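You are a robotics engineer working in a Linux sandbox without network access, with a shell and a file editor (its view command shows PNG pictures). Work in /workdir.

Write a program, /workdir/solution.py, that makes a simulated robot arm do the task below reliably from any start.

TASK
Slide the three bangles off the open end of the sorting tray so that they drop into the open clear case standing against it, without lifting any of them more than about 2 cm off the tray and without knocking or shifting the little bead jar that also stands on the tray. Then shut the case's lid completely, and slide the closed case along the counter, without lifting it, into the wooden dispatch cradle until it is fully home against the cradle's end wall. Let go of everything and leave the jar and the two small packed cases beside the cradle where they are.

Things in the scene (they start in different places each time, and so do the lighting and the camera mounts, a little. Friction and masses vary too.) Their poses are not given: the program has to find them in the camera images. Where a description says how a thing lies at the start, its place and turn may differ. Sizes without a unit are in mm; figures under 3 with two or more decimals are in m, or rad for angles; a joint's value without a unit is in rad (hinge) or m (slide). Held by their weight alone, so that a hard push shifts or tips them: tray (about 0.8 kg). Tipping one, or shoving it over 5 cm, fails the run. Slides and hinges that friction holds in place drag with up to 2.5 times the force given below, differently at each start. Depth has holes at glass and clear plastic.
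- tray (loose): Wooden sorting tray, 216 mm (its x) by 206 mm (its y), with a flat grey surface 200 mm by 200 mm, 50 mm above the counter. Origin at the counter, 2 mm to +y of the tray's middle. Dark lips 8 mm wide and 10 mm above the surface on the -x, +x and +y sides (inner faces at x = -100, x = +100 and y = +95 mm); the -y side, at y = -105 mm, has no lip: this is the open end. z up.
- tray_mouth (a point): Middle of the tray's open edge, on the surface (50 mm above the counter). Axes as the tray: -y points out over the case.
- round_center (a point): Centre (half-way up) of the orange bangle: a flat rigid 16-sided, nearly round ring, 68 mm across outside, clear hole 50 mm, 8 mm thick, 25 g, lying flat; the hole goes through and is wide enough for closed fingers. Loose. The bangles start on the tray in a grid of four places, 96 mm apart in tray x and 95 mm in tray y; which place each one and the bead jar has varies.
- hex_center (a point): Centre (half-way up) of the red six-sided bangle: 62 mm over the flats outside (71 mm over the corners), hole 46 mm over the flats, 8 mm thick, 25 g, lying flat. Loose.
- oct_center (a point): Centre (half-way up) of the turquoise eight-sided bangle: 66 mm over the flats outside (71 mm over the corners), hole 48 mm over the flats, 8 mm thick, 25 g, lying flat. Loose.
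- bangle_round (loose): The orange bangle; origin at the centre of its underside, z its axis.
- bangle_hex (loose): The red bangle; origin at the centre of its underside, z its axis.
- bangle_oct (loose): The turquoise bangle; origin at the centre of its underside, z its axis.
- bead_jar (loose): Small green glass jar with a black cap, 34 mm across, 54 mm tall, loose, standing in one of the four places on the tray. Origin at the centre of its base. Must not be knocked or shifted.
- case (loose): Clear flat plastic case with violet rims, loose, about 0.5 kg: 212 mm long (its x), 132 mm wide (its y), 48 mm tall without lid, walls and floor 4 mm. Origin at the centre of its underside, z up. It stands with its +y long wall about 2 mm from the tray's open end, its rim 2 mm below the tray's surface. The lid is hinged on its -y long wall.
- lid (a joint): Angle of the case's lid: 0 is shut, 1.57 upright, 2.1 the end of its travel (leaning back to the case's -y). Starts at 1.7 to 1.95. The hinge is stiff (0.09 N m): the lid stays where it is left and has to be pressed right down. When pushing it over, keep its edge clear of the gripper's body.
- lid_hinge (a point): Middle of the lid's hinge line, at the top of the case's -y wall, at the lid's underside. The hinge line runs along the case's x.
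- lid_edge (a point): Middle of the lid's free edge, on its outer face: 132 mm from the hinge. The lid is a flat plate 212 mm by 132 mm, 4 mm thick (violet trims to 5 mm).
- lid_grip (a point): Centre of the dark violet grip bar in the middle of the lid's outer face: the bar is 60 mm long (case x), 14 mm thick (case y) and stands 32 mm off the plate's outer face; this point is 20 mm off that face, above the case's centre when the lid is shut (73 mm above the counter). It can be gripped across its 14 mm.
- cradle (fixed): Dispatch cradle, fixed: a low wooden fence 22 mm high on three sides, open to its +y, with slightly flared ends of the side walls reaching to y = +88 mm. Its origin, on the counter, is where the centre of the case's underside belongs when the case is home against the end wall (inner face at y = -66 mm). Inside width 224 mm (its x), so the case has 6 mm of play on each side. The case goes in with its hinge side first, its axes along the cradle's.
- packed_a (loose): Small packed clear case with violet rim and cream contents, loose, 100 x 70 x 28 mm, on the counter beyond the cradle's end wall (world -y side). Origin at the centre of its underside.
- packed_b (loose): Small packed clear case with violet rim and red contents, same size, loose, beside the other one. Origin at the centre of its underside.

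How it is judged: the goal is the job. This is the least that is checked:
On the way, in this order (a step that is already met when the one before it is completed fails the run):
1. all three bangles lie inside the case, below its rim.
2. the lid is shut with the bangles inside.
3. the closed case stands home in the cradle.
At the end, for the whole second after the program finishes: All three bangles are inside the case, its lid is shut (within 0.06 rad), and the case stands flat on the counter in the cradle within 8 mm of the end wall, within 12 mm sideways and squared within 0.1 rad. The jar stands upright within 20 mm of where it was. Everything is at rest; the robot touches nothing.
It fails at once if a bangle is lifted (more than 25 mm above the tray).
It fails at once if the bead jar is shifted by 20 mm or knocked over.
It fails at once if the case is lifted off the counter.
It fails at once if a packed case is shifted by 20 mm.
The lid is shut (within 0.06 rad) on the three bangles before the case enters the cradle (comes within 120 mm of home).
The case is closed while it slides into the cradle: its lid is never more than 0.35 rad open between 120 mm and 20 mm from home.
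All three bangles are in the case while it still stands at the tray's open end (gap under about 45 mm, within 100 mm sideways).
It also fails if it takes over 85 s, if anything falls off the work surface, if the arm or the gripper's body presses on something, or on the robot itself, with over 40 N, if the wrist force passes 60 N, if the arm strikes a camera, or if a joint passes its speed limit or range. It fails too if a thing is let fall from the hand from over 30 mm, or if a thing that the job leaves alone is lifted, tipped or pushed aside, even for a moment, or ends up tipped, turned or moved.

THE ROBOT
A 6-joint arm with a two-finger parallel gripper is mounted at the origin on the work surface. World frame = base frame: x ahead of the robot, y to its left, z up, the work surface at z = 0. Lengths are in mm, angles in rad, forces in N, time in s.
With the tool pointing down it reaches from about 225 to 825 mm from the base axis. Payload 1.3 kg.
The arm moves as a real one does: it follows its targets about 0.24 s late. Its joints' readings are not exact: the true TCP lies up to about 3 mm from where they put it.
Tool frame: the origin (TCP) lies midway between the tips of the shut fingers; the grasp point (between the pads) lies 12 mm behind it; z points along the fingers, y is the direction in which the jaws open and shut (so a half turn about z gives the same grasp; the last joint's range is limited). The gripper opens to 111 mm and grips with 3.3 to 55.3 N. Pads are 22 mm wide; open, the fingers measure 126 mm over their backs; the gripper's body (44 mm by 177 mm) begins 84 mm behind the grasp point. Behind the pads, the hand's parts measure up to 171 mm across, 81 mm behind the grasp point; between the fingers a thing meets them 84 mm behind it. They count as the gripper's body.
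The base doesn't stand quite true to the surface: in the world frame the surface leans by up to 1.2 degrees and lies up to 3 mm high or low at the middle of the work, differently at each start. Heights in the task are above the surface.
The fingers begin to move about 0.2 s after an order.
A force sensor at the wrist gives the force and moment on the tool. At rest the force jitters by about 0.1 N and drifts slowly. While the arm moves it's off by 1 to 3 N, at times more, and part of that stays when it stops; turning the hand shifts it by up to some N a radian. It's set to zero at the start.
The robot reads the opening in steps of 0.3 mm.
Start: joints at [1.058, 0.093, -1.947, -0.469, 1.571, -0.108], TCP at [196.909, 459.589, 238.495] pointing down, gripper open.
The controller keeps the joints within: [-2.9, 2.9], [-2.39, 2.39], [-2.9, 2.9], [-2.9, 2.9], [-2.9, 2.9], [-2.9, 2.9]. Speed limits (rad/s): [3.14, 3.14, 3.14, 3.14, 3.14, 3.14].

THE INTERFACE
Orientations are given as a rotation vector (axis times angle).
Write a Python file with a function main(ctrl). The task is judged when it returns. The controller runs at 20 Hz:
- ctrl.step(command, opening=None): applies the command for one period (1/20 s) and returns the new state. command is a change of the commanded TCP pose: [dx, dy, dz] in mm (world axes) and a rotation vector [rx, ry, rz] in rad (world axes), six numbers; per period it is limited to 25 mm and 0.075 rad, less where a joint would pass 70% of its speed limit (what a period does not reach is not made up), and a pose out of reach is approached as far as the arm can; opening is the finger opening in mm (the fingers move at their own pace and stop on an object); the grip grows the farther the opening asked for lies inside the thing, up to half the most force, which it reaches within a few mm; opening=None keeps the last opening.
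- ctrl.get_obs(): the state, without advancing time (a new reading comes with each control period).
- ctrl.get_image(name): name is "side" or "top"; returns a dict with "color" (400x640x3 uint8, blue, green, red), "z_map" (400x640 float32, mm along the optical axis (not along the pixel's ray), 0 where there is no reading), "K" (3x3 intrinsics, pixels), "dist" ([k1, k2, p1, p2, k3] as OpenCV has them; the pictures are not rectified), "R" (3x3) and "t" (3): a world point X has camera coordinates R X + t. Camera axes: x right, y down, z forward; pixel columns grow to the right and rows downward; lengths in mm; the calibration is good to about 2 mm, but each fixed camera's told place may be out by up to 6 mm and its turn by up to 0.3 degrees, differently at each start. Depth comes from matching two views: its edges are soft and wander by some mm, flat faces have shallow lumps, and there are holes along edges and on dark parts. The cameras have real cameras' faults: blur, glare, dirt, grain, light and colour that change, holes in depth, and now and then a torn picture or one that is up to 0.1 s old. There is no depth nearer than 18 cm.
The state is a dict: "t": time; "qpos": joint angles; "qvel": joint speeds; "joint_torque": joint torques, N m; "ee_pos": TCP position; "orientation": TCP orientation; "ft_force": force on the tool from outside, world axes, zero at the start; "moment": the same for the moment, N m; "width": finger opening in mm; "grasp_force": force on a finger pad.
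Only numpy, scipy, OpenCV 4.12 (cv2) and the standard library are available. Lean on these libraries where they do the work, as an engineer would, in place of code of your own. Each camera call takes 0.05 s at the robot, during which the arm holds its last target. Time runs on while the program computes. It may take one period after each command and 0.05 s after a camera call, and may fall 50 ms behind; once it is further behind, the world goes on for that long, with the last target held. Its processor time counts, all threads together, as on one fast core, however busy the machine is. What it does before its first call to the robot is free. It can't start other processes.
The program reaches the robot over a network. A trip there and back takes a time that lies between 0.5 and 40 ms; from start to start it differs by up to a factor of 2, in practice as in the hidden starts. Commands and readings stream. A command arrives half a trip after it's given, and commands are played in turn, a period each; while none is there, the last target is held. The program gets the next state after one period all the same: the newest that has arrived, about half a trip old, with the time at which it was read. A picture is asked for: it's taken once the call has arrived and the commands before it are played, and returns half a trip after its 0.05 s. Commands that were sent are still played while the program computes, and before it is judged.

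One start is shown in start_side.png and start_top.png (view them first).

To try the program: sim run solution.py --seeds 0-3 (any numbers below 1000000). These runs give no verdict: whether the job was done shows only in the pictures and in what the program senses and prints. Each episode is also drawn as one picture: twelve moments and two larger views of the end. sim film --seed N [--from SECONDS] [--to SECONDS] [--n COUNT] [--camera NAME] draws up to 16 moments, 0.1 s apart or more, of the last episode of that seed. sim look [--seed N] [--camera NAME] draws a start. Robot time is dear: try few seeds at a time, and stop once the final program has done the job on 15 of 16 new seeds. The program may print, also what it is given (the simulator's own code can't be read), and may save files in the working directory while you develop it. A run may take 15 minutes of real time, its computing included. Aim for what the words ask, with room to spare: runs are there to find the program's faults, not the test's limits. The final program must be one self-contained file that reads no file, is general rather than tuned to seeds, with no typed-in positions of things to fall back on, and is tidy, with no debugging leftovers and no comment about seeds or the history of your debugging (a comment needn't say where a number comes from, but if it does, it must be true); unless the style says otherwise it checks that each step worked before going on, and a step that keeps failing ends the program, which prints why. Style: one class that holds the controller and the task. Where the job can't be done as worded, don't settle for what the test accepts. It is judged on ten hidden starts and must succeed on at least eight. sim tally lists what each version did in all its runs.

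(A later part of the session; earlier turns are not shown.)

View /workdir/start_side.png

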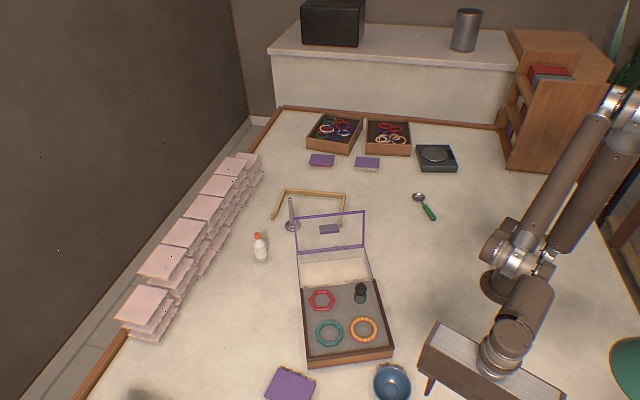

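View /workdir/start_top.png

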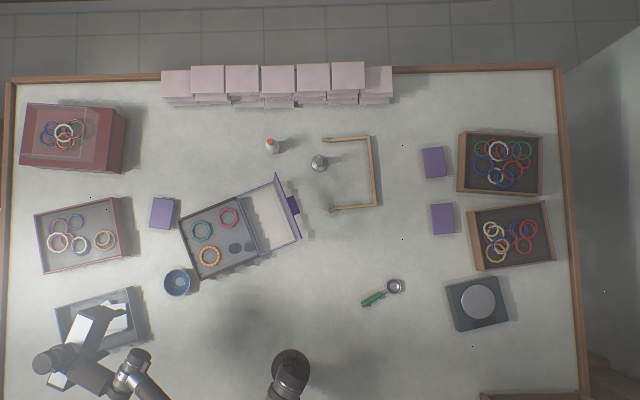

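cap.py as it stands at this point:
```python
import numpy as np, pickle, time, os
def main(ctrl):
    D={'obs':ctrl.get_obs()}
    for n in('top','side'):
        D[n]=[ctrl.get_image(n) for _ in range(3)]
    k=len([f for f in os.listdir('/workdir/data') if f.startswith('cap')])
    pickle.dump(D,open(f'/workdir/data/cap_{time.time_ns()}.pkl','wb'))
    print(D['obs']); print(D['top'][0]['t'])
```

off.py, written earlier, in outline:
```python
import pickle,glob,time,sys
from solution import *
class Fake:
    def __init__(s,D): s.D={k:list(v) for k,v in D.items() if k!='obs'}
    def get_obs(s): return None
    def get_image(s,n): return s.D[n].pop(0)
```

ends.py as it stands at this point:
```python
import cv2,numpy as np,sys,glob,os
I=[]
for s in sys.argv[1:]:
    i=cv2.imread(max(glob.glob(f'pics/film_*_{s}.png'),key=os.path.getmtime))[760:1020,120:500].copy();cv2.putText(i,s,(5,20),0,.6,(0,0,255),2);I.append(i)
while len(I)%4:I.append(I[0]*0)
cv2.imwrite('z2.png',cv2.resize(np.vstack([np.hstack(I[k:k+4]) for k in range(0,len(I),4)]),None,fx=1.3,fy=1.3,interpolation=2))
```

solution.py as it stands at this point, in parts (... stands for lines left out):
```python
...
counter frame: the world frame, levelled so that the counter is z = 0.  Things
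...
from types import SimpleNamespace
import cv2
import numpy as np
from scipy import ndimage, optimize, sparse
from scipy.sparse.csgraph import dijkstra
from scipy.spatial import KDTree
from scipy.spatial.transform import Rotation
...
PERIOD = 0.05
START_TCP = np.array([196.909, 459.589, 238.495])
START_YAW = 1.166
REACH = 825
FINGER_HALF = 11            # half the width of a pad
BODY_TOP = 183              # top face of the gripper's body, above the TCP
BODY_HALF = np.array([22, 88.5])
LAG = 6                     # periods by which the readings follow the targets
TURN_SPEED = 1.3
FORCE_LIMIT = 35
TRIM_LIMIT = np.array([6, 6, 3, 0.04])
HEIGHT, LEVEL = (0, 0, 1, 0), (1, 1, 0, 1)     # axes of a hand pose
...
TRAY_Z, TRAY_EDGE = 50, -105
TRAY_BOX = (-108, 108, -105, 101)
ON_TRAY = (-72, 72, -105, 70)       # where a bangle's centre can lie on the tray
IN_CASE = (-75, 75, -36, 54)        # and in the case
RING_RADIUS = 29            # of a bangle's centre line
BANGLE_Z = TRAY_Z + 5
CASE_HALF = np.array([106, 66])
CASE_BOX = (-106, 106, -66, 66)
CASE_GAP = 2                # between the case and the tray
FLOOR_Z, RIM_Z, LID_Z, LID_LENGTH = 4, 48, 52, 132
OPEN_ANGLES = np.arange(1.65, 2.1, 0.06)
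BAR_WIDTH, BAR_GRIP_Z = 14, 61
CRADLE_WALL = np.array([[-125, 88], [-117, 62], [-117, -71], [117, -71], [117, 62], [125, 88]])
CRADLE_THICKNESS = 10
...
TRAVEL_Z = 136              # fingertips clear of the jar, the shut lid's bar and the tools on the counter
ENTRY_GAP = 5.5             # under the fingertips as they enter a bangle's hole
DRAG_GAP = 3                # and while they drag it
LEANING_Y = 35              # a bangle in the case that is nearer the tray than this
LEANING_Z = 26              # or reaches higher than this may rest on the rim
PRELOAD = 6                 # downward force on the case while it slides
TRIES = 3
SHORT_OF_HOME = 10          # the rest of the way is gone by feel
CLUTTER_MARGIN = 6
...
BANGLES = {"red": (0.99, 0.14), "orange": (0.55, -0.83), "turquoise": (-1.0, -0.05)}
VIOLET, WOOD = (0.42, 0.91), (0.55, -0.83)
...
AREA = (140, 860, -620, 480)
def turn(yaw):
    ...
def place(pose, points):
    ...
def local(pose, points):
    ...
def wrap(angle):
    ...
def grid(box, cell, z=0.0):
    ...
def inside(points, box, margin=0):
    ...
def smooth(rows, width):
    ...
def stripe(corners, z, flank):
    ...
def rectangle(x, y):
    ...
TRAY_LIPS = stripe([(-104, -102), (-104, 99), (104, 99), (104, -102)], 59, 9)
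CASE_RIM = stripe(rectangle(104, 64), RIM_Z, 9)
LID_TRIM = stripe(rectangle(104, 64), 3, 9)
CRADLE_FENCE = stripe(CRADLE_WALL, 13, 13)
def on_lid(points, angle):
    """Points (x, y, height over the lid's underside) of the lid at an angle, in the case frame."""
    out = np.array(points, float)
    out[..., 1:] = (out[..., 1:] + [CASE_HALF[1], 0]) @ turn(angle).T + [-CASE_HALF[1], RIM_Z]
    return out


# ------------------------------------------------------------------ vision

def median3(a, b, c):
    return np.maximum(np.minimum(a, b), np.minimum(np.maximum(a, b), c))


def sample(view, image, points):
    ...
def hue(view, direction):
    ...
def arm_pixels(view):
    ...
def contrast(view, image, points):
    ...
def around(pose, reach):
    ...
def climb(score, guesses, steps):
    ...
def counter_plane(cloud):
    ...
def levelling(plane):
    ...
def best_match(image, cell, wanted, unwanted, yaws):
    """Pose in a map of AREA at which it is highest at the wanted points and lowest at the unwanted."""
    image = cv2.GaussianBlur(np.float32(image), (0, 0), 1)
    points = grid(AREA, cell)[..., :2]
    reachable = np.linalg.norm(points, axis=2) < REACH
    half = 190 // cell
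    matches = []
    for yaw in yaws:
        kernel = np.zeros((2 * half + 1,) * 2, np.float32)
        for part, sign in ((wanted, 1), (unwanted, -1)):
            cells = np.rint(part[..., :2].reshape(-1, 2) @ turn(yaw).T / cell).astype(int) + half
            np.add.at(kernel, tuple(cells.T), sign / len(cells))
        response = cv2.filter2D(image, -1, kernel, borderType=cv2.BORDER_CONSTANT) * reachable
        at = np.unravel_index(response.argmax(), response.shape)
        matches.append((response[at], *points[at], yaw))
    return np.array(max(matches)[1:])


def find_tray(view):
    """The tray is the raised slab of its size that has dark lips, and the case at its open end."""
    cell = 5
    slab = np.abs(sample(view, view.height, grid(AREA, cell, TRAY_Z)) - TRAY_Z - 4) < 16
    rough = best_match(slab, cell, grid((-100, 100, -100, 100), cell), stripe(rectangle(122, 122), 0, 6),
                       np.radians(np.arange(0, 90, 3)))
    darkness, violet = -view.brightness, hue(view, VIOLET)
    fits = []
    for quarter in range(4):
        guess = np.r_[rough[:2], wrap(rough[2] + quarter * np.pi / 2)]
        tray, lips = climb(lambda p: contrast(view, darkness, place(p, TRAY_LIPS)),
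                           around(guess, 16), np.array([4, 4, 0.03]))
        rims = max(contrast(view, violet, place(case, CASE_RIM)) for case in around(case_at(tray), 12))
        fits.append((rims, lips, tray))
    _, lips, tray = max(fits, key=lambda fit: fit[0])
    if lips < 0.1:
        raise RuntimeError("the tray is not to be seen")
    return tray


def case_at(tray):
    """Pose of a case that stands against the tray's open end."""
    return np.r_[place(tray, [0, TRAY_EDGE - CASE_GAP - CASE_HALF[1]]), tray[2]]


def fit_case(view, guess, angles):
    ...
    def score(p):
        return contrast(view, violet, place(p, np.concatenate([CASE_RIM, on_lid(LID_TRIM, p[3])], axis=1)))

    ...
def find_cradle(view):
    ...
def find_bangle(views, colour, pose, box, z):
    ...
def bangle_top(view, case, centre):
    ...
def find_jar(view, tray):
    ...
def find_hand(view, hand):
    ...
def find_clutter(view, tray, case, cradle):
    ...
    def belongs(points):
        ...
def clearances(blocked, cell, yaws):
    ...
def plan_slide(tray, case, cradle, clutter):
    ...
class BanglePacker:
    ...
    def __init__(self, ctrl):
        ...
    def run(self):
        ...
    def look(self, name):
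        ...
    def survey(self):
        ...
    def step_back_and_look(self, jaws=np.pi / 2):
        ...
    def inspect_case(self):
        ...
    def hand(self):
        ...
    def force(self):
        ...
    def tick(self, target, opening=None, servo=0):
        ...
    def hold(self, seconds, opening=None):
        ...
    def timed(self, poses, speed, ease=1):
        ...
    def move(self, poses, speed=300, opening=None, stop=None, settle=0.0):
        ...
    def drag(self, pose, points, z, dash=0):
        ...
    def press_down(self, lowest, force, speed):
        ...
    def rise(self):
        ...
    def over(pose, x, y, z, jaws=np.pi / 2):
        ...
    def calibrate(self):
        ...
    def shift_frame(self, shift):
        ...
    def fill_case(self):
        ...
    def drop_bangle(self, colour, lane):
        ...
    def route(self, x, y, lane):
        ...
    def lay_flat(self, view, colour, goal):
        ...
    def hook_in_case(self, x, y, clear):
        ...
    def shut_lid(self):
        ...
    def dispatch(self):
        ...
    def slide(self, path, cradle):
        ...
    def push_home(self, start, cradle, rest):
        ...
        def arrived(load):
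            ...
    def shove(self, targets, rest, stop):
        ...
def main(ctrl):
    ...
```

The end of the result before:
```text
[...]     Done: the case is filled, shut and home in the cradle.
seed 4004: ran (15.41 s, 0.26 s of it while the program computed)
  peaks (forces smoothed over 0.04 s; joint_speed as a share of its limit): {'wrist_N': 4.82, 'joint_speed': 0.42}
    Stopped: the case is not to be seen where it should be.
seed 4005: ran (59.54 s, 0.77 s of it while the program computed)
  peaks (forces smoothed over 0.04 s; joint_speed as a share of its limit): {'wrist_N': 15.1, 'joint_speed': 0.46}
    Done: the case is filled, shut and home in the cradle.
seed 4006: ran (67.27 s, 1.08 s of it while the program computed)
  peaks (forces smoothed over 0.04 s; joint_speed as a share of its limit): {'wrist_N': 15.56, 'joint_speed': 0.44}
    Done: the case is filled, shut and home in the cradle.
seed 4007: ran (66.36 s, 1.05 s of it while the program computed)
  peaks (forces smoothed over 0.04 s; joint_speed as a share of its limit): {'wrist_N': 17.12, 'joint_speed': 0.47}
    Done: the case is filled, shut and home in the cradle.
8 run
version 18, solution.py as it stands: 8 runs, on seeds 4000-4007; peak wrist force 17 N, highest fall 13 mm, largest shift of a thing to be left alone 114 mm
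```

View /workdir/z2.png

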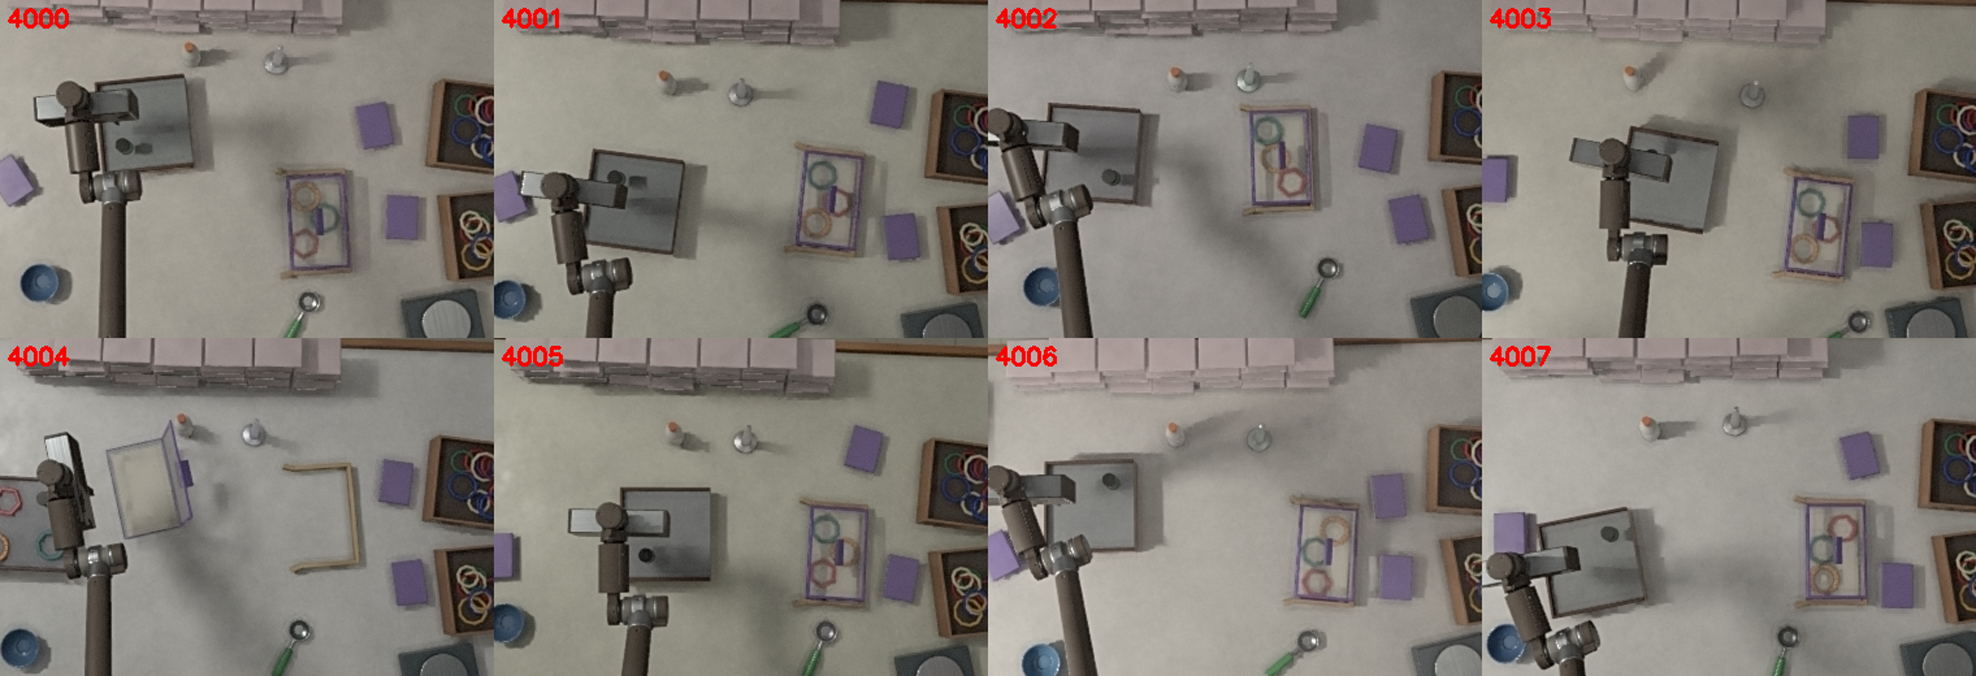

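```bash
cd /workdir; sim film --seed 4004 --from 0 --to 15 --n 16 --camera top; sim look --seed 4004 --camera top
```

```text
picture: /workdir/pics/part_2_4004.png
picture: /workdir/pics/look_26.png
```

View /workdir/pics/part_2_4004.png

View /workdir/pics/look_26.png

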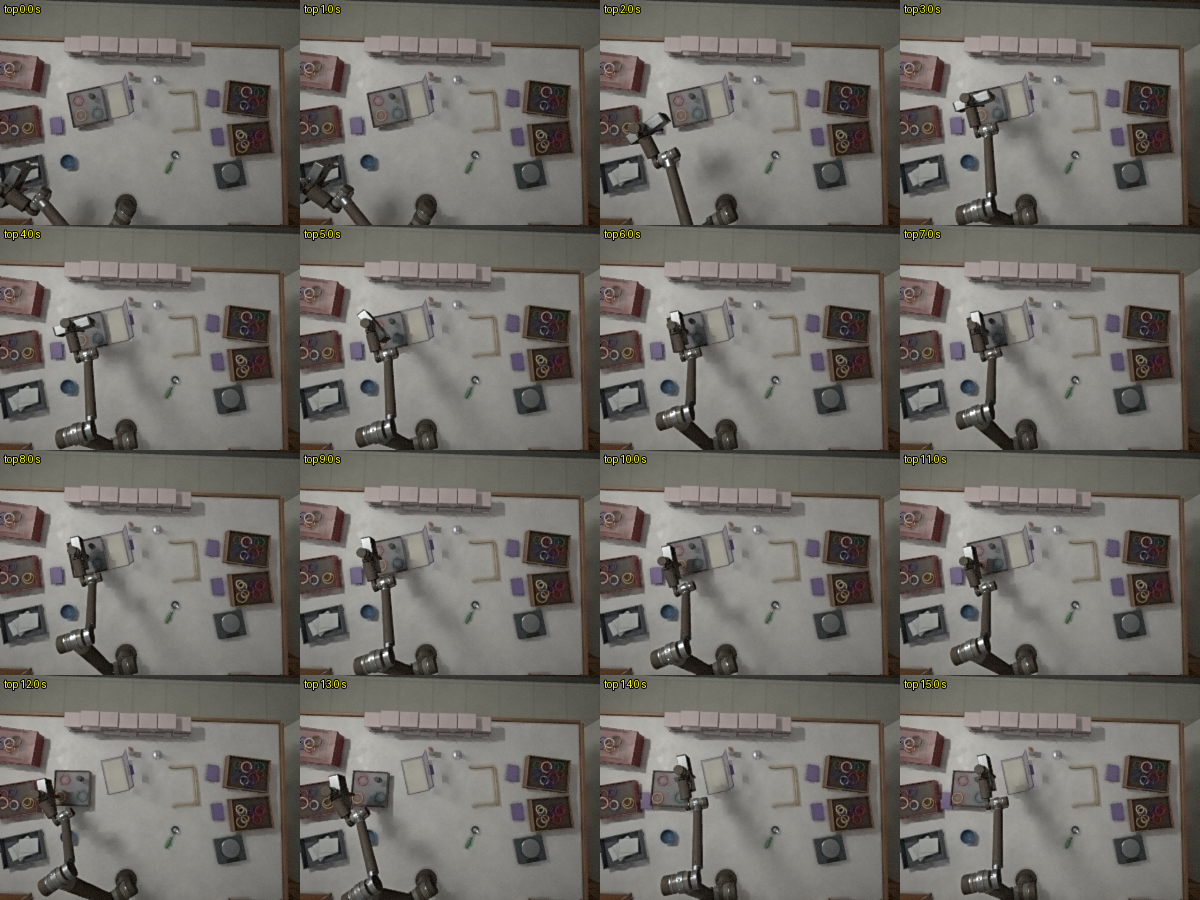

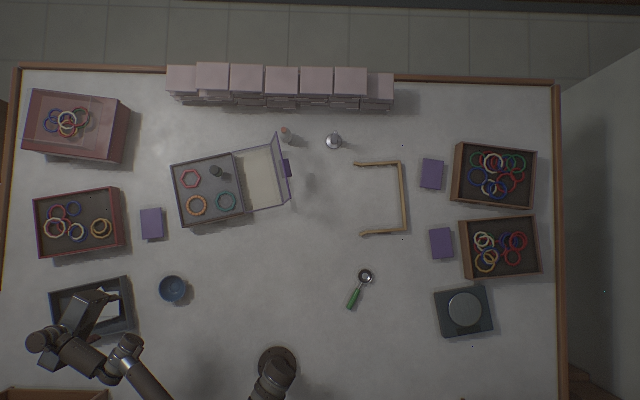

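```bash
cd /workdir; mv data/cap* old/; sim run cap.py --seeds 4004 >/dev/null; cat > dirs.py <<'E'
from off import *
def sets():
    for f in sorted(glob.glob('data/cap*')+glob.glob('old/cap*')):
        D=pickle.load(open(f,'rb'));yield f[-12:],D['top'],D['side']
    for f in sorted(glob.glob('data/run_*')):
        L,I,S=pickle.load(open(f,'rb'));yield f[5:],[im for k,n,im in I[:3]],[im for k,n,im in I[3:6]]
if __name__=='__main__':
  for nm,T,Sd in sets():
    p=BanglePacker(Fake({'top':list(T),'side':list(Sd)}));v=p.look('top');sd=p.look('side')
    t0=find_tray(v);out=[]
    for q in range(4):
        g=np.r_[t0[:2],wrap(t0[2]+q*np.pi/2)]
        tray,lips=climb(lambda p: contrast(v,-v.brightness,place(p,TRAY_LIPS)),around(g,16),np.array([4,4,.03]))
        vi=hue(v,VIOLET);vs=hue(sd,VIOLET)
        def rid(view,img,P):
            a,b,c=sample(view,img,P);return np.median(a-np.maximum(b,c))
        rims=max(contrast(v,vi,place(c,CASE_RIM)) for c in around(case_at(tray),12))
        med=max(rid(v,vi,place(c,np.concatenate([CASE_RIM,on_lid(LID_TRIM,a)],1))) for c in around(case_at(tray),8) for a in OPEN_ANGLES)
        hole=np.mean([sample(sd,np.float32(np.isnan(sd.cloud[...,2])),place(case_at(tray),on_lid(grid((-90,90,-50,50),8),1.82))).mean()])
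        out.append((lips,rims,med,hole))
    o=np.array(out).T*100;print(nm,'lips',o[0].round(),'rims',o[1].round(1),'med',o[2].round(1),'hole',o[3].round())
E
python3 dirs.py
```

```text
23332261.pkl lips [28. 44. 47. 32.] rims [9.2 1.6 8.3 2.2] med [-0.1 -0.2  4.  -0. ] hole [41.  0. 99. 33.]
43400321.pkl lips [42. 28. 33. 36.] rims [9.  1.6 3.3 0.9] med [ 6.3 -0.1 -0.1 -0.1] hole [100.   3.   0.   0.]
84099967.pkl lips [48. 34. 30. 45.] rims [10.3  0.7  5.8  0.8] med [ 6.1 -0.1 -0.3 -0.2] hole [100.  13.   0.   4.]
86867485.pkl lips [38. 25. 28. 34.] rims [8.6 1.8 3.7 0.7] med [ 4.7  0.  -0.1 -0.2] hole [99.  0.  9.  1.]
12329814.pkl lips [60. 37. 42. 49.] rims [10.7  2.3  3.9  1.3] med [ 9.  -0.4 -0.  -0.3] hole [100.  85.   0.   0.]
35496178.pkl lips [64. 56. 41. 46.] rims [9.2 1.6 4.3 2.9] med [ 6.3 -0.4 -0.  -0. ] hole [99. 13.  0.  0.]
80381196.pkl lips [56. 47. 36. 47.] rims [10.5  2.1  4.7  1. ] med [ 5.8 -0.  -0.  -0. ] hole [99.  0.  0.  0.]
18470733.pkl lips [49. 33. 32. 44.] rims [9.1 1.8 5.9 1.2] med [ 6.7 -0.   0.  -0.2] hole [99.  0. 50. 13.]
run_439_196.pkl lips [38. 25. 28. 34.] rims [8.6 1.8 3.7 0.7] med [ 4.7  0.  -0.1 -0.2] hole [99.  0.  9.  1.]
run_448_253.pkl lips [57. 36. 41. 49.] rims [8.9 2.2 3.9 1.6] med [ 4.5 -0.1 -0.1 -0.1] hole [100.   0.   0.  14.]
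run_453_108.pkl lips [42. 28. 33. 36.] rims [9.  1.6 3.3 0.9] med [ 6.3 -0.1 -0.1 -0.1] hole [100.   3.   0.   0.]
run_466_134.pkl lips [49. 44. 30. 37.] rims [10.6  1.8  5.4  2.9] med [ 7.8 -0.3 -0.1 -0.1] hole [100.   4.   0.  15.]
run_469_244.pkl lips [73. 50. 46. 60.] rims [9.2 2.  8.2 1. ] med [ 4.8 -0.  -0.  -0.1] hole [100.   5.   0.   6.]
run_476_206.pkl lips [49. 33. 32. 44.] rims [9.1 1.8 5.9 1.2] med [ 6.7 -0.   0.  -0.2] hole [99.  0. 50. 13.]
run_572_6.pkl lips [64. 56. 41. 46.] rims [9.2 1.6 4.3 2.9] med [ 6.3 -0.4 -0.  -0. ] hole [99. 13.  0.  0.]
run_573_47.pkl lips [45. 32. 29. 31.] rims [9.6 1.5 4.3 0.6] med [ 9.8  0.1 -0.  -0.1] hole [100.  46.   0.   0.]
run_596_149.pkl lips [46. 46. 26. 40.] rims [10.   2.7  6.1  1.5] med [ 6.3 -0.1 -0.1 -0. ] hole [93. 49.  0.  0.]
run_610_120.pkl lips [54. 35. 34. 52.] rims [10.8  3.1  4.9  2.2] med [ 8.3 -0.1 -0.  -0.1] hole [100.  79.   0.   0.]
run_611_59.pkl lips [45. 35. 27. 36.] rims [8.4 1.6 5.  1.9] med [ 7.7 -0.1 -0.  -0.1] hole [100.  82.   0.   0.]
run_618_183.pkl lips [38. 27. 29. 30.] rims [7.4 1.1 3.  0.6] med [ 2.8 -0.3 -0.2 -0.4] hole [96. 86.  0.  0.]
run_625_22.pkl lips [63. 48. 42. 44.] rims [8.2 1.8 5.1 1.7] med [ 6.2 -0.5 -0.1 -0.2] hole [99. 66.  0.  0.]
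run_644_40.pkl lips [57. 39. 40. 47.] rims [8.4 2.6 4.  0.6] med [ 3.9 -0.  -0.1 -0.1] hole [98. 79. 22.  0.]
run_652_80.pkl lips [48. 28. 35. 42.] rims [8.8 2.3 3.4 1.3] med [ 3.6 -0.1 -0.  -0.1] hole [98. 86. 13.  0.]
```

```bash
cd /workdir; python3 - <<'E'
s=open('solution.py').read()
def between(a,b,new):
    global s
    i=s.index(a);j=s.index(b,i);s=s[:i]+new+s[j:]
def rep(a,b):
    global s
    assert a in s,a
    s=s.replace(a,b)
between("        rims = max(contrast","def case_at",'''        fits.append((case_evidence(view, violet, case_at(tray)), lips, tray))
    fits.sort(key=lambda fit: -fit[0])
    evidence, lips, tray = fits[0]
    if lips < 0.1:
        raise RuntimeError("the tray is not to be seen")
    if evidence < max(0.008, 2 * fits[1][0]):
        raise RuntimeError("it is not clear at which side of the tray the open case stands")
    return tray


def case_evidence(view, violet, guess):
    """How plainly an open case shows near a pose: most of its rims must be thin violet lines."""
    medians = []
    for angle in OPEN_ANGLES:
        rims = violet_rims(angle)
        for pose in around(guess, 12):
            line, left, right = sample(view, violet, place(pose, rims[:, ::3]))
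            medians.append(np.median(line - np.maximum(left, right)))
    return max(medians)


''')
rep('''# ------------------------------------------------------------------ vision''','''def violet_rims(angle):
    """Stripes along the case's rim and the trim of its lid, in the case frame."""
    return np.concatenate([CASE_RIM, on_lid(LID_TRIM, angle)], axis=1)


# ------------------------------------------------------------------ vision''')
rep("place(p, np.concatenate([CASE_RIM, on_lid(LID_TRIM, p[3])], axis=1))","place(p, violet_rims(p[3]))")
open('solution.py','w').write(s)
E
cat > chk.py <<'E'
from dirs import *
import solution
ce=solution.case_evidence;E=[]
def ce2(*a): E.append(ce(*a));return E[-1]
solution.case_evidence=ce2
for nm,T,Sd in sets():
    E.clear();p=BanglePacker(Fake({'top':list(T),'side':list(Sd)}));t=time.process_time();p.survey()
    print(nm,np.sort(E)[::-1][:2]*100,p.tray,local(p.tray,p.case[:2]),round(p.lid,2),p.jar,round(time.process_time()-t,2))
E
OMP_NUM_THREADS=1 python3 chk.py; awk 'length>120' solution.py; sim run solution.py --seeds 4004 | grep -v drawn; sim tally | tail -1
```

```text
23332261.pkl [ 3.54 -0.01] [576.71 253.86   0.26] [   5.73 -173.  ] 1.82 [ 51.75 -50.02] 0.41
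43400321.pkl [ 6.37 -0.03] [453.12 108.61   0.13] [   3.65 -173.  ] 1.82 [54.63 44.51] 0.4
84099967.pkl [6.11 0.07] [438.11 272.85   0.19] [   5.18 -173.  ] 1.8 [ 48.42 -50.11] 0.4
86867485.pkl [4.75 0.  ] [438.12 199.58   0.46] [   2.57 -173.  ] 1.82 [45.07 36.86] 0.39
12329814.pkl [7.41 0.05] [653.08   4.98  -0.2 ] [   6.8 -173. ] 1.87 [-43.94 -49.79] 0.38
35496178.pkl [6.25 0.03] [572.79   6.67  -0.58] [  -0.86 -173.  ] 1.81 [-49.13 -58.24] 0.38
80381196.pkl [5.84 0.  ] [512.26 145.78   0.15] [   1.81 -173.  ] 1.71 [-54.18  37.74] 0.4
18470733.pkl [ 6.35 -0.  ] [476.75 206.66   0.24] [  -0.69 -173.  ] 1.88 [-42.    43.13] 0.4
run_439_196.pkl [4.75 0.  ] [438.12 199.58   0.46] [   2.57 -173.  ] 1.82 [45.07 36.86] 0.4
run_448_253.pkl [4.46 0.  ] [448.59 253.4    0.36] [   2.68 -173.  ] 1.79 [ 44.28 -55.79] 0.39
run_453_108.pkl [ 6.37 -0.03] [453.12 108.61   0.13] [   3.65 -173.  ] 1.82 [54.63 44.51] 0.39
run_466_134.pkl [7.59 0.02] [467.   134.43  -0.04] [  -4.52 -173.  ] 1.9 [44.4  46.19] 0.39
run_469_244.pkl [ 4.96 -0.02] [469.7  244.91   0.23] [   4.06 -173.  ] 1.81 [ 52.99 -54.84] 0.39
run_476_206.pkl [ 6.35 -0.  ] [476.75 206.66   0.24] [  -0.69 -173.  ] 1.88 [-42.    43.13] 0.4
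run_572_6.pkl [6.25 0.03] [572.79   6.67  -0.58] [  -0.86 -173.  ] 1.81 [-49.13 -58.24] 0.39
run_573_47.pkl [9.27 0.1 ] [573.48  47.4    0.08] [   4.44 -173.  ] 1.94 [-42.66 -49.77] 0.39
run_596_149.pkl [ 6.19 -0.  ] [596.92 149.79  -0.31] [   0.78 -173.  ] 1.72 [-55.24  37.25] 0.39
run_610_120.pkl [7.64 0.08] [610.68 120.43   0.11] [   6.72 -173.  ] 1.86 [-41.96  42.87] 0.4
run_611_59.pkl [8.09 0.02] [611.87  59.44  -0.04] [  -2.14 -173.  ] 1.91 [ 43.86 -53.54] 0.39
run_618_183.pkl [3.34 0.03] [618.29 183.47  -0.12] [   4.37 -173.  ] 1.78 [-44.48  43.02] 0.37
run_625_22.pkl [5.76 0.13] [625.15  22.94  -0.33] [   4.65 -173.  ] 1.82 [-43.21 -51.41] 0.38
run_644_40.pkl [3.82 0.04] [644.81  40.02  -0.39] [   2.95 -173.  ] 1.74 [ 49.09 -55.55] 0.38
run_652_80.pkl [4.1  0.03] [652.49  80.55  -0.29] [   6.65 -173.  ] 1.76 [-48.04  45.18] 0.38
seed 4004: ran (68.55 s, 1.14 s of it while the program computed)
  peaks (forces smoothed over 0.04 s; joint_speed as a share of its limit): {'wrist_N': 15.93, 'joint_speed': 0.45}
  printed:
    Done: the case is filled, shut and home in the cradle.
1 run
version 19, solution.py as it stands: 1 runs, on seeds 4004; peak wrist force 16 N, highest fall 10 mm, largest shift of a thing to be left alone 1 mm
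```

```bash
cd /workdir; cat > chk2.py <<'E'
from dirs import *
import solution,inspect
src=inspect.getsource(best_match).replace("        at = np","        ALL.append((response,yaw))\n        at = np").replace("    return np.array(max(matches)[1:])","""    b=max(matches);far=np.linalg.norm(points-b[1:3],axis=2)>50
    sec=max((r.max() if len(yaws)>40 and abs(wrap(y-b[3]))>.4 else r[far].max()) for r,y in ALL);ALL.clear();print('%.2f'%(sec/b[0]),end=' ')
    return np.array(b[1:])""")
solution.ALL=[];exec(src,vars(solution))
for nm,T,Sd in sets():
    p=BanglePacker(Fake({'top':list(T)*2,'side':list(Sd)}));p.survey();v=p.look('top');cr=find_cradle(v)
    d=min(np.linalg.norm(p.jar-b) for b in p.bangles.values())
    print('cradle',round(contrast(v,hue(v,WOOD),place(cr,CRADLE_FENCE)),2),'jar-ring',round(d),'vivid',round(float(min(p.vividness.values())),2),nm)
E
python3 chk2.py
```

```text
0.60 0.60 cradle 0.24 jar-ring 95 vivid 0.28 23332261.pkl
0.60 0.56 cradle 0.24 jar-ring 97 vivid 0.19 43400321.pkl
0.57 0.60 cradle 0.22 jar-ring 89 vivid 0.25 84099967.pkl
0.58 0.59 cradle 0.24 jar-ring 81 vivid 0.3 86867485.pkl
0.57 0.68 cradle 0.19 jar-ring 89 vivid 0.29 12329814.pkl
0.56 0.56 cradle 0.21 jar-ring 94 vivid 0.33 35496178.pkl
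0.58 0.62 cradle 0.22 jar-ring 84 vivid 0.31 80381196.pkl
0.57 0.62 cradle 0.22 jar-ring 89 vivid 0.26 18470733.pkl
0.58 0.59 cradle 0.24 jar-ring 81 vivid 0.3 run_439_196.pkl
0.57 0.61 cradle 0.21 jar-ring 85 vivid 0.27 run_448_253.pkl
0.60 0.56 cradle 0.24 jar-ring 97 vivid 0.19 run_453_108.pkl
0.57 0.56 cradle 0.24 jar-ring 96 vivid 0.28 run_466_134.pkl
0.60 0.57 cradle 0.26 jar-ring 100 vivid 0.27 run_469_244.pkl
0.57 0.62 cradle 0.22 jar-ring 89 vivid 0.26 run_476_206.pkl
0.56 0.56 cradle 0.21 jar-ring 94 vivid 0.33 run_572_6.pkl
0.55 0.65 cradle 0.22 jar-ring 81 vivid 0.18 run_573_47.pkl
0.58 0.56 cradle 0.22 jar-ring 95 vivid 0.32 run_596_149.pkl
0.56 0.62 cradle 0.22 jar-ring 93 vivid 0.29 run_610_120.pkl
0.60 0.69 cradle 0.16 jar-ring 90 vivid 0.32 run_611_59.pkl
0.56 0.60 cradle 0.19 jar-ring 91 vivid 0.24 run_618_183.pkl
0.58 0.58 cradle 0.27 jar-ring 90 vivid 0.32 run_625_22.pkl
0.58 0.59 cradle 0.24 jar-ring 94 vivid 0.29 run_644_40.pkl
0.57 0.66 cradle 0.21 jar-ring 81 vivid 0.29 run_652_80.pkl
```

```bash
cd /workdir; sim run solution.py --seeds 5000-5007 | grep -v "printed:\|drawn"; sim tally | tail -1; python3 ends.py $(seq 5000 5007)
```

View /workdir/z2.png

```text
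seed 5000: ran (63.97 s, 1.01 s of it while the program computed)
  peaks (forces smoothed over 0.04 s; joint_speed as a share of its limit): {'wrist_N': 16.14, 'joint_speed': 0.46}
    Done: the case is filled, shut and home in the cradle.
seed 5001: ran (64.93 s, 0.96 s of it while the program computed)
  peaks (forces smoothed over 0.04 s; joint_speed as a share of its limit): {'wrist_N': 14.96, 'joint_speed': 0.47}
    Done: the case is filled, shut and home in the cradle.
seed 5002: ran (63.7 s, 0.92 s of it while the program computed)
  peaks (forces smoothed over 0.04 s; joint_speed as a share of its limit): {'wrist_N': 14.31, 'joint_speed': 0.46}
    Done: the case is filled, shut and home in the cradle.
seed 5003: ran (60.88 s, 1.02 s of it while the program computed)
  peaks (forces smoothed over 0.04 s; joint_speed as a share of its limit): {'wrist_N': 16.07, 'joint_speed': 0.45}
    Done: the case is filled, shut and home in the cradle.
seed 5004: ran (66.25 s, 1.43 s of it while the program computed)
  peaks (forces smoothed over 0.04 s; joint_speed as a share of its limit): {'wrist_N': 17.74, 'joint_speed': 0.45}
    Done: the case is filled, shut and home in the cradle.
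seed 5005: ran (59.5 s, 0.88 s of it while the program computed)
  peaks (forces smoothed over 0.04 s; joint_speed as a share of its limit): {'wrist_N': 15.13, 'joint_speed': 0.46}
    Done: the case is filled, shut and home in the cradle.
seed 5006: ran (62.76 s, 0.91 s of it while the program computed)
  peaks (forces smoothed over 0.04 s; joint_speed as a share of its limit): {'wrist_N': 14.21, 'joint_speed': 0.45}
    Done: the case is filled, shut and home in the cradle.
seed 5007: ran (59.41 s, 0.84 s of it while the program computed)
  peaks (forces smoothed over 0.04 s; joint_speed as a share of its limit): {'wrist_N': 15.83, 'joint_speed': 0.45}
    Done: the case is filled, shut and home in the cradle.
8 run
version 19, solution.py as it stands: 9 runs, on seeds 4004,5000-5007; peak wrist force 18 N, highest fall 13 mm, largest shift of a thing to be left alone 1 mm
```

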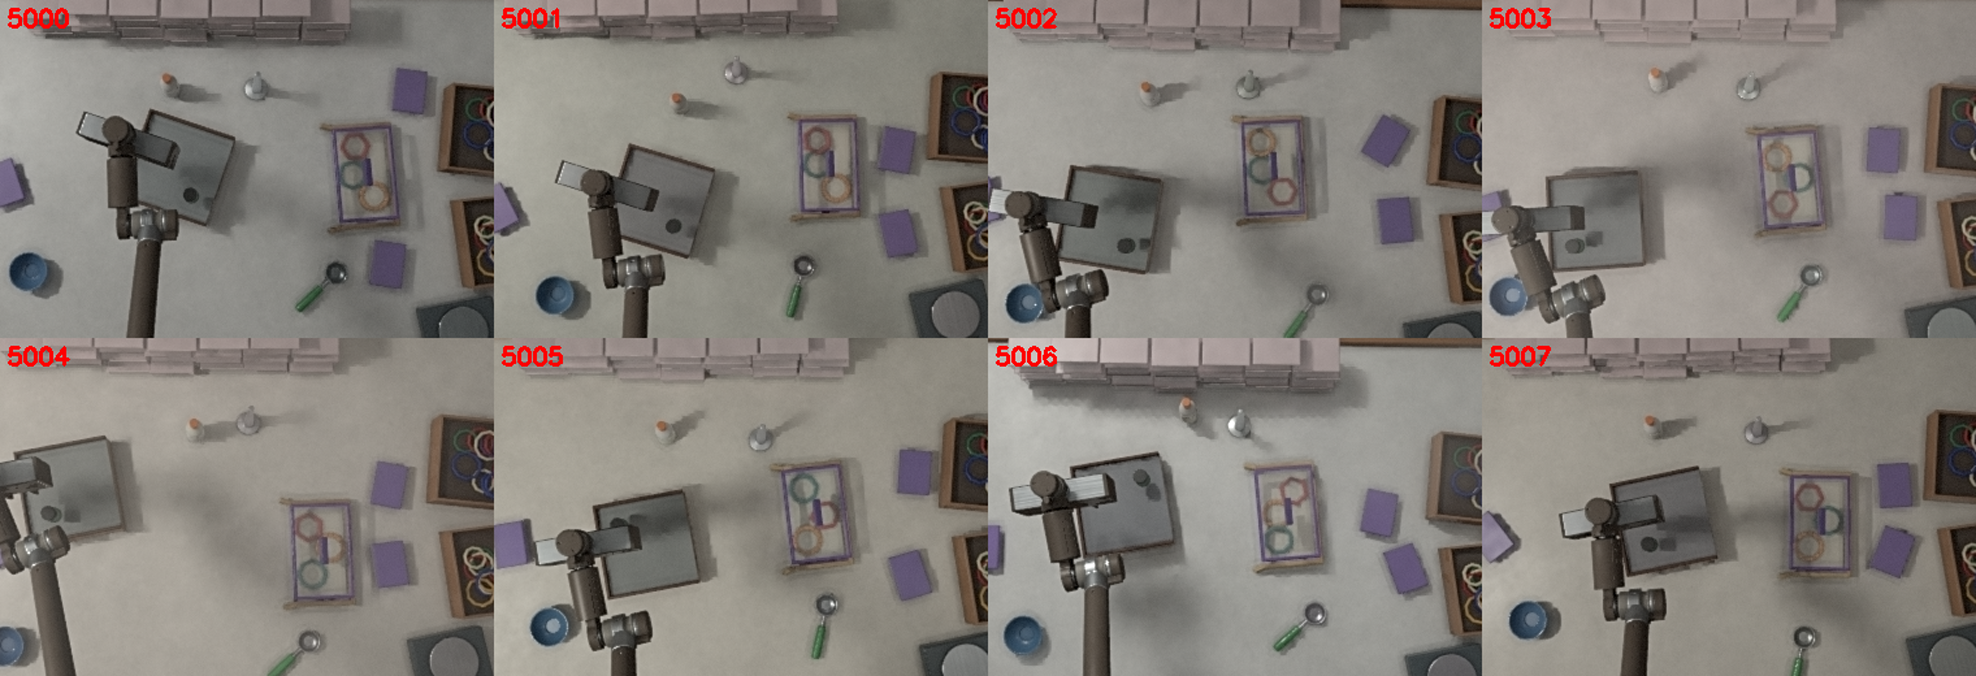

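```bash
cd /workdir; sim run solution.py --seeds 5008-5015 | grep -v "printed:\|drawn"; sim tally | tail -1; python3 ends.py $(seq 5008 5015)
```

View /workdir/z2.png

```text
seed 5008: ran (64.23 s, 1.12 s of it while the program computed)
  peaks (forces smoothed over 0.04 s; joint_speed as a share of its limit): {'wrist_N': 17.24, 'joint_speed': 0.46}
    Done: the case is filled, shut and home in the cradle.
seed 5009: ran (62.39 s, 1.27 s of it while the program computed)
  peaks (forces smoothed over 0.04 s; joint_speed as a share of its limit): {'wrist_N': 18.05, 'joint_speed': 0.45}
    Done: the case is filled, shut and home in the cradle.
seed 5010: ran (62.88 s, 1.02 s of it while the program computed)
  peaks (forces smoothed over 0.04 s; joint_speed as a share of its limit): {'wrist_N': 14.78, 'joint_speed': 0.43}
    Done: the case is filled, shut and home in the cradle.
seed 5011: ran (59.82 s, 1.01 s of it while the program computed)
  peaks (forces smoothed over 0.04 s; joint_speed as a share of its limit): {'wrist_N': 14.2, 'joint_speed': 0.45}
    Done: the case is filled, shut and home in the cradle.
seed 5012: ran (66.49 s, 1.18 s of it while the program computed)
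  peaks (forces smoothed over 0.04 s; joint_speed as a share of its limit): {'wrist_N': 13.88, 'joint_speed': 0.44}
    Done: the case is filled, shut and home in the cradle.
seed 5013: ran (65.98 s, 1.02 s of it while the program computed)
  peaks (forces smoothed over 0.04 s; joint_speed as a share of its limit): {'wrist_N': 16.19, 'joint_speed': 0.45}
    Done: the case is filled, shut and home in the cradle.
seed 5014: ran (64.62 s, 1.31 s of it while the program computed)
  peaks (forces smoothed over 0.04 s; joint_speed as a share of its limit): {'wrist_N': 13.19, 'joint_speed': 0.46}
    Done: the case is filled, shut and home in the cradle.
seed 5015: ran (59.78 s, 0.96 s of it while the program computed)
  peaks (forces smoothed over 0.04 s; joint_speed as a share of its limit): {'wrist_N': 15.39, 'joint_speed': 0.46}
    Done: the case is filled, shut and home in the cradle.
8 run
version 19, solution.py as it stands: 17 runs, on seeds 4004,5000-5015; peak wrist force 18 N, highest fall 13 mm, largest shift of a thing to be left alone 1 mm
```

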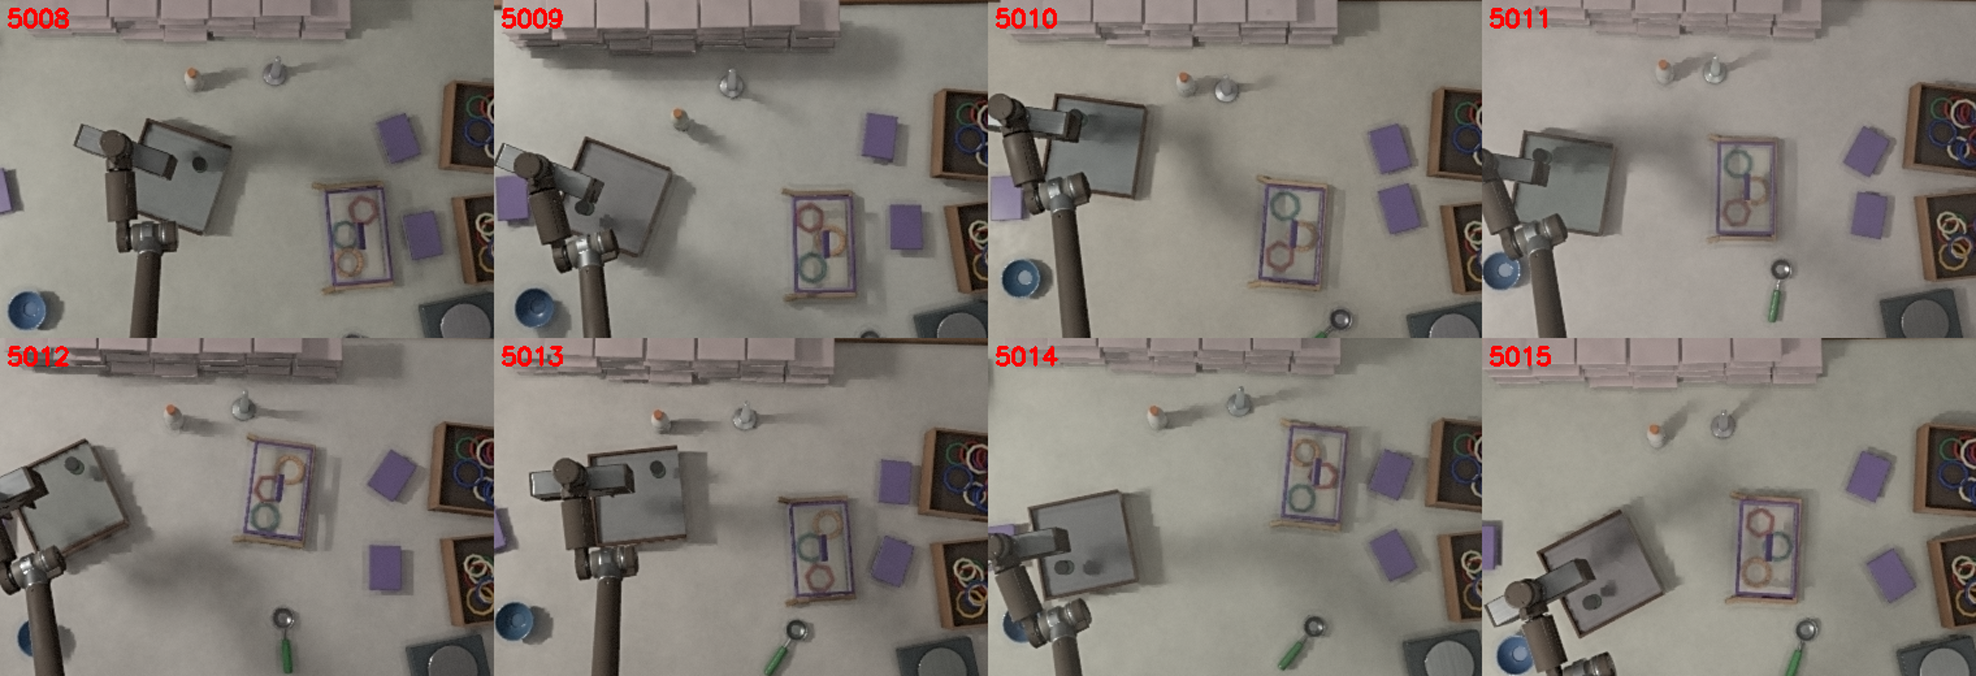

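```bash
cd /workdir; grep -n -i "seed\|debug\|pickle\|open(\|print(\|^class \|^import\|^from" solution.py; grep -n "#" solution.py | cut -c1-140; rm -rf data old __pycache__ o?.png z.png z2.png wrap.txt cap.py t1.py v.py v2.py off*.py lg.py im.py im2.py fr.py ex.py ends.py cl.py dirs.py chk*.py dev.py lean.py fill.py probe.py; ls; sim tally | tail -1
```

```text
7:from types import SimpleNamespace
9:import cv2
10:import numpy as np
11:from scipy import ndimage, optimize, sparse
12:from scipy.sparse.csgraph import dijkstra
13:from scipy.spatial import KDTree
14:from scipy.spatial.transform import Rotation
430:class BanglePacker:
788:        print("Done: the case is filled, shut and home in the cradle.")
790:        print(f"Stopped: {reason}.")
18:# The robot.
23:FINGER_HALF = 11            # half the width of a pad
24:BODY_TOP = 183              # top face of the gripper's body, above the TCP
26:LAG = 6                     # periods by which the readings follow the targets
30:HEIGHT, LEVEL = (0, 0, 1, 0), (1, 1, 0, 1)     # axes of a hand pose
32:# The things, each in its own frame.
35:ON_TRAY = (-72, 72, -105, 70)       # where a bangle's centre can lie on the tray
36:IN_CASE = (-75, 75, -36, 54)        # and in the case
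37:RING_RADIUS = 29            # of a bangle's centre line
41:CASE_GAP = 2                # between the case and the tray
48:# The motions.
49:TRAVEL_Z = 136              # fingertips clear of the jar, the shut lid's bar and the tools on the counter
50:ENTRY_GAP = 5.5             # under the fingertips as they enter a bangle's hole
51:DRAG_GAP = 3                # and while they drag it
52:LEANING_Y = 35              # a bangle in the case that is nearer the tray than this
53:LEANING_Z = 26              # or reaches higher than this may rest on the rim
54:PRELOAD = 6                 # downward force on the case while it slides
56:SHORT_OF_HOME = 10          # the rest of the way is gone by feel
59:# Hues, as directions in the plane (log R/G, log B/G).
63:# The patch of counter that is mapped: x from, x to, y from, y to.
67:# ---------------------------------------------------------------- geometry
144:# ------------------------------------------------------------------ vision
349:    # Soft depth edges trail behind tray and case: leave out the pixels whose rays graze their tops.
355:    # What is plainly raised grows into the low parts joined to it, such as a foot or a thin rim.
361:    # Clear plastic gives no depth, so packed cases are found by their violet tops.
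368:# ---------------------------------------------------------------- planning
403:    # A step costs its length, and much more where the gap is small.
428:# -------------------------------------------------------------------- task
438:        self.tilt, self.origin = np.eye(3), np.zeros(3)     # counter frame to the arm's world
439:        self.targets = []           # the latest hand poses asked for
440:        self.trim = np.zeros(4)     # added to them, to take out tracking error
441:        self.sink = 0.0             # how far the hand bears down on the case
444:        self.jar = None             # in the tray frame
445:        self.bangles = {}           # colour: centre in the tray frame
446:        self.vividness = {}         # colour: contrast of the bangle at the start
455:    # Cameras.
484:        # The case marks the tray's open end better than the lips do.
486:        # The side camera is brought into line with the top one by the bangles that both see.
511:    # Motion.
572:        # The arm rises as it turns away from its base, too fast for the trim during the dash.
602:    # The steps.
607:        # Across the forearm, both ends of the gripper's body show from above.
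637:        free = -np.sign(self.jar[0])        # the side of the tray without the jar
648:        # A bangle on the tray looks much as it did; one that leans in the case looks fainter.
654:                # A brisk exit carries the bangle's rear clear of the case's rim.
693:            y = min(y, CASE_HALF[1] - FINGER_HALF - 10)     # the fingers keep clear of the wall
703:            # The fingers stand on the foot of a steep bangle: draw it out to open the hole.
711:        radius = 108        # between the grip bar and the lid's edge
754:            way = [poses[0]] * 12 + list(self.timed(poses, 42))     # the preload builds up first
pics
solution.py
start_side.png
start_top.png
version 19, solution.py as it stands: 17 runs, on seeds 4004,5000-5015; peak wrist force 18 N, highest fall 13 mm, largest shift of a thing to be left alone 1 mm
```

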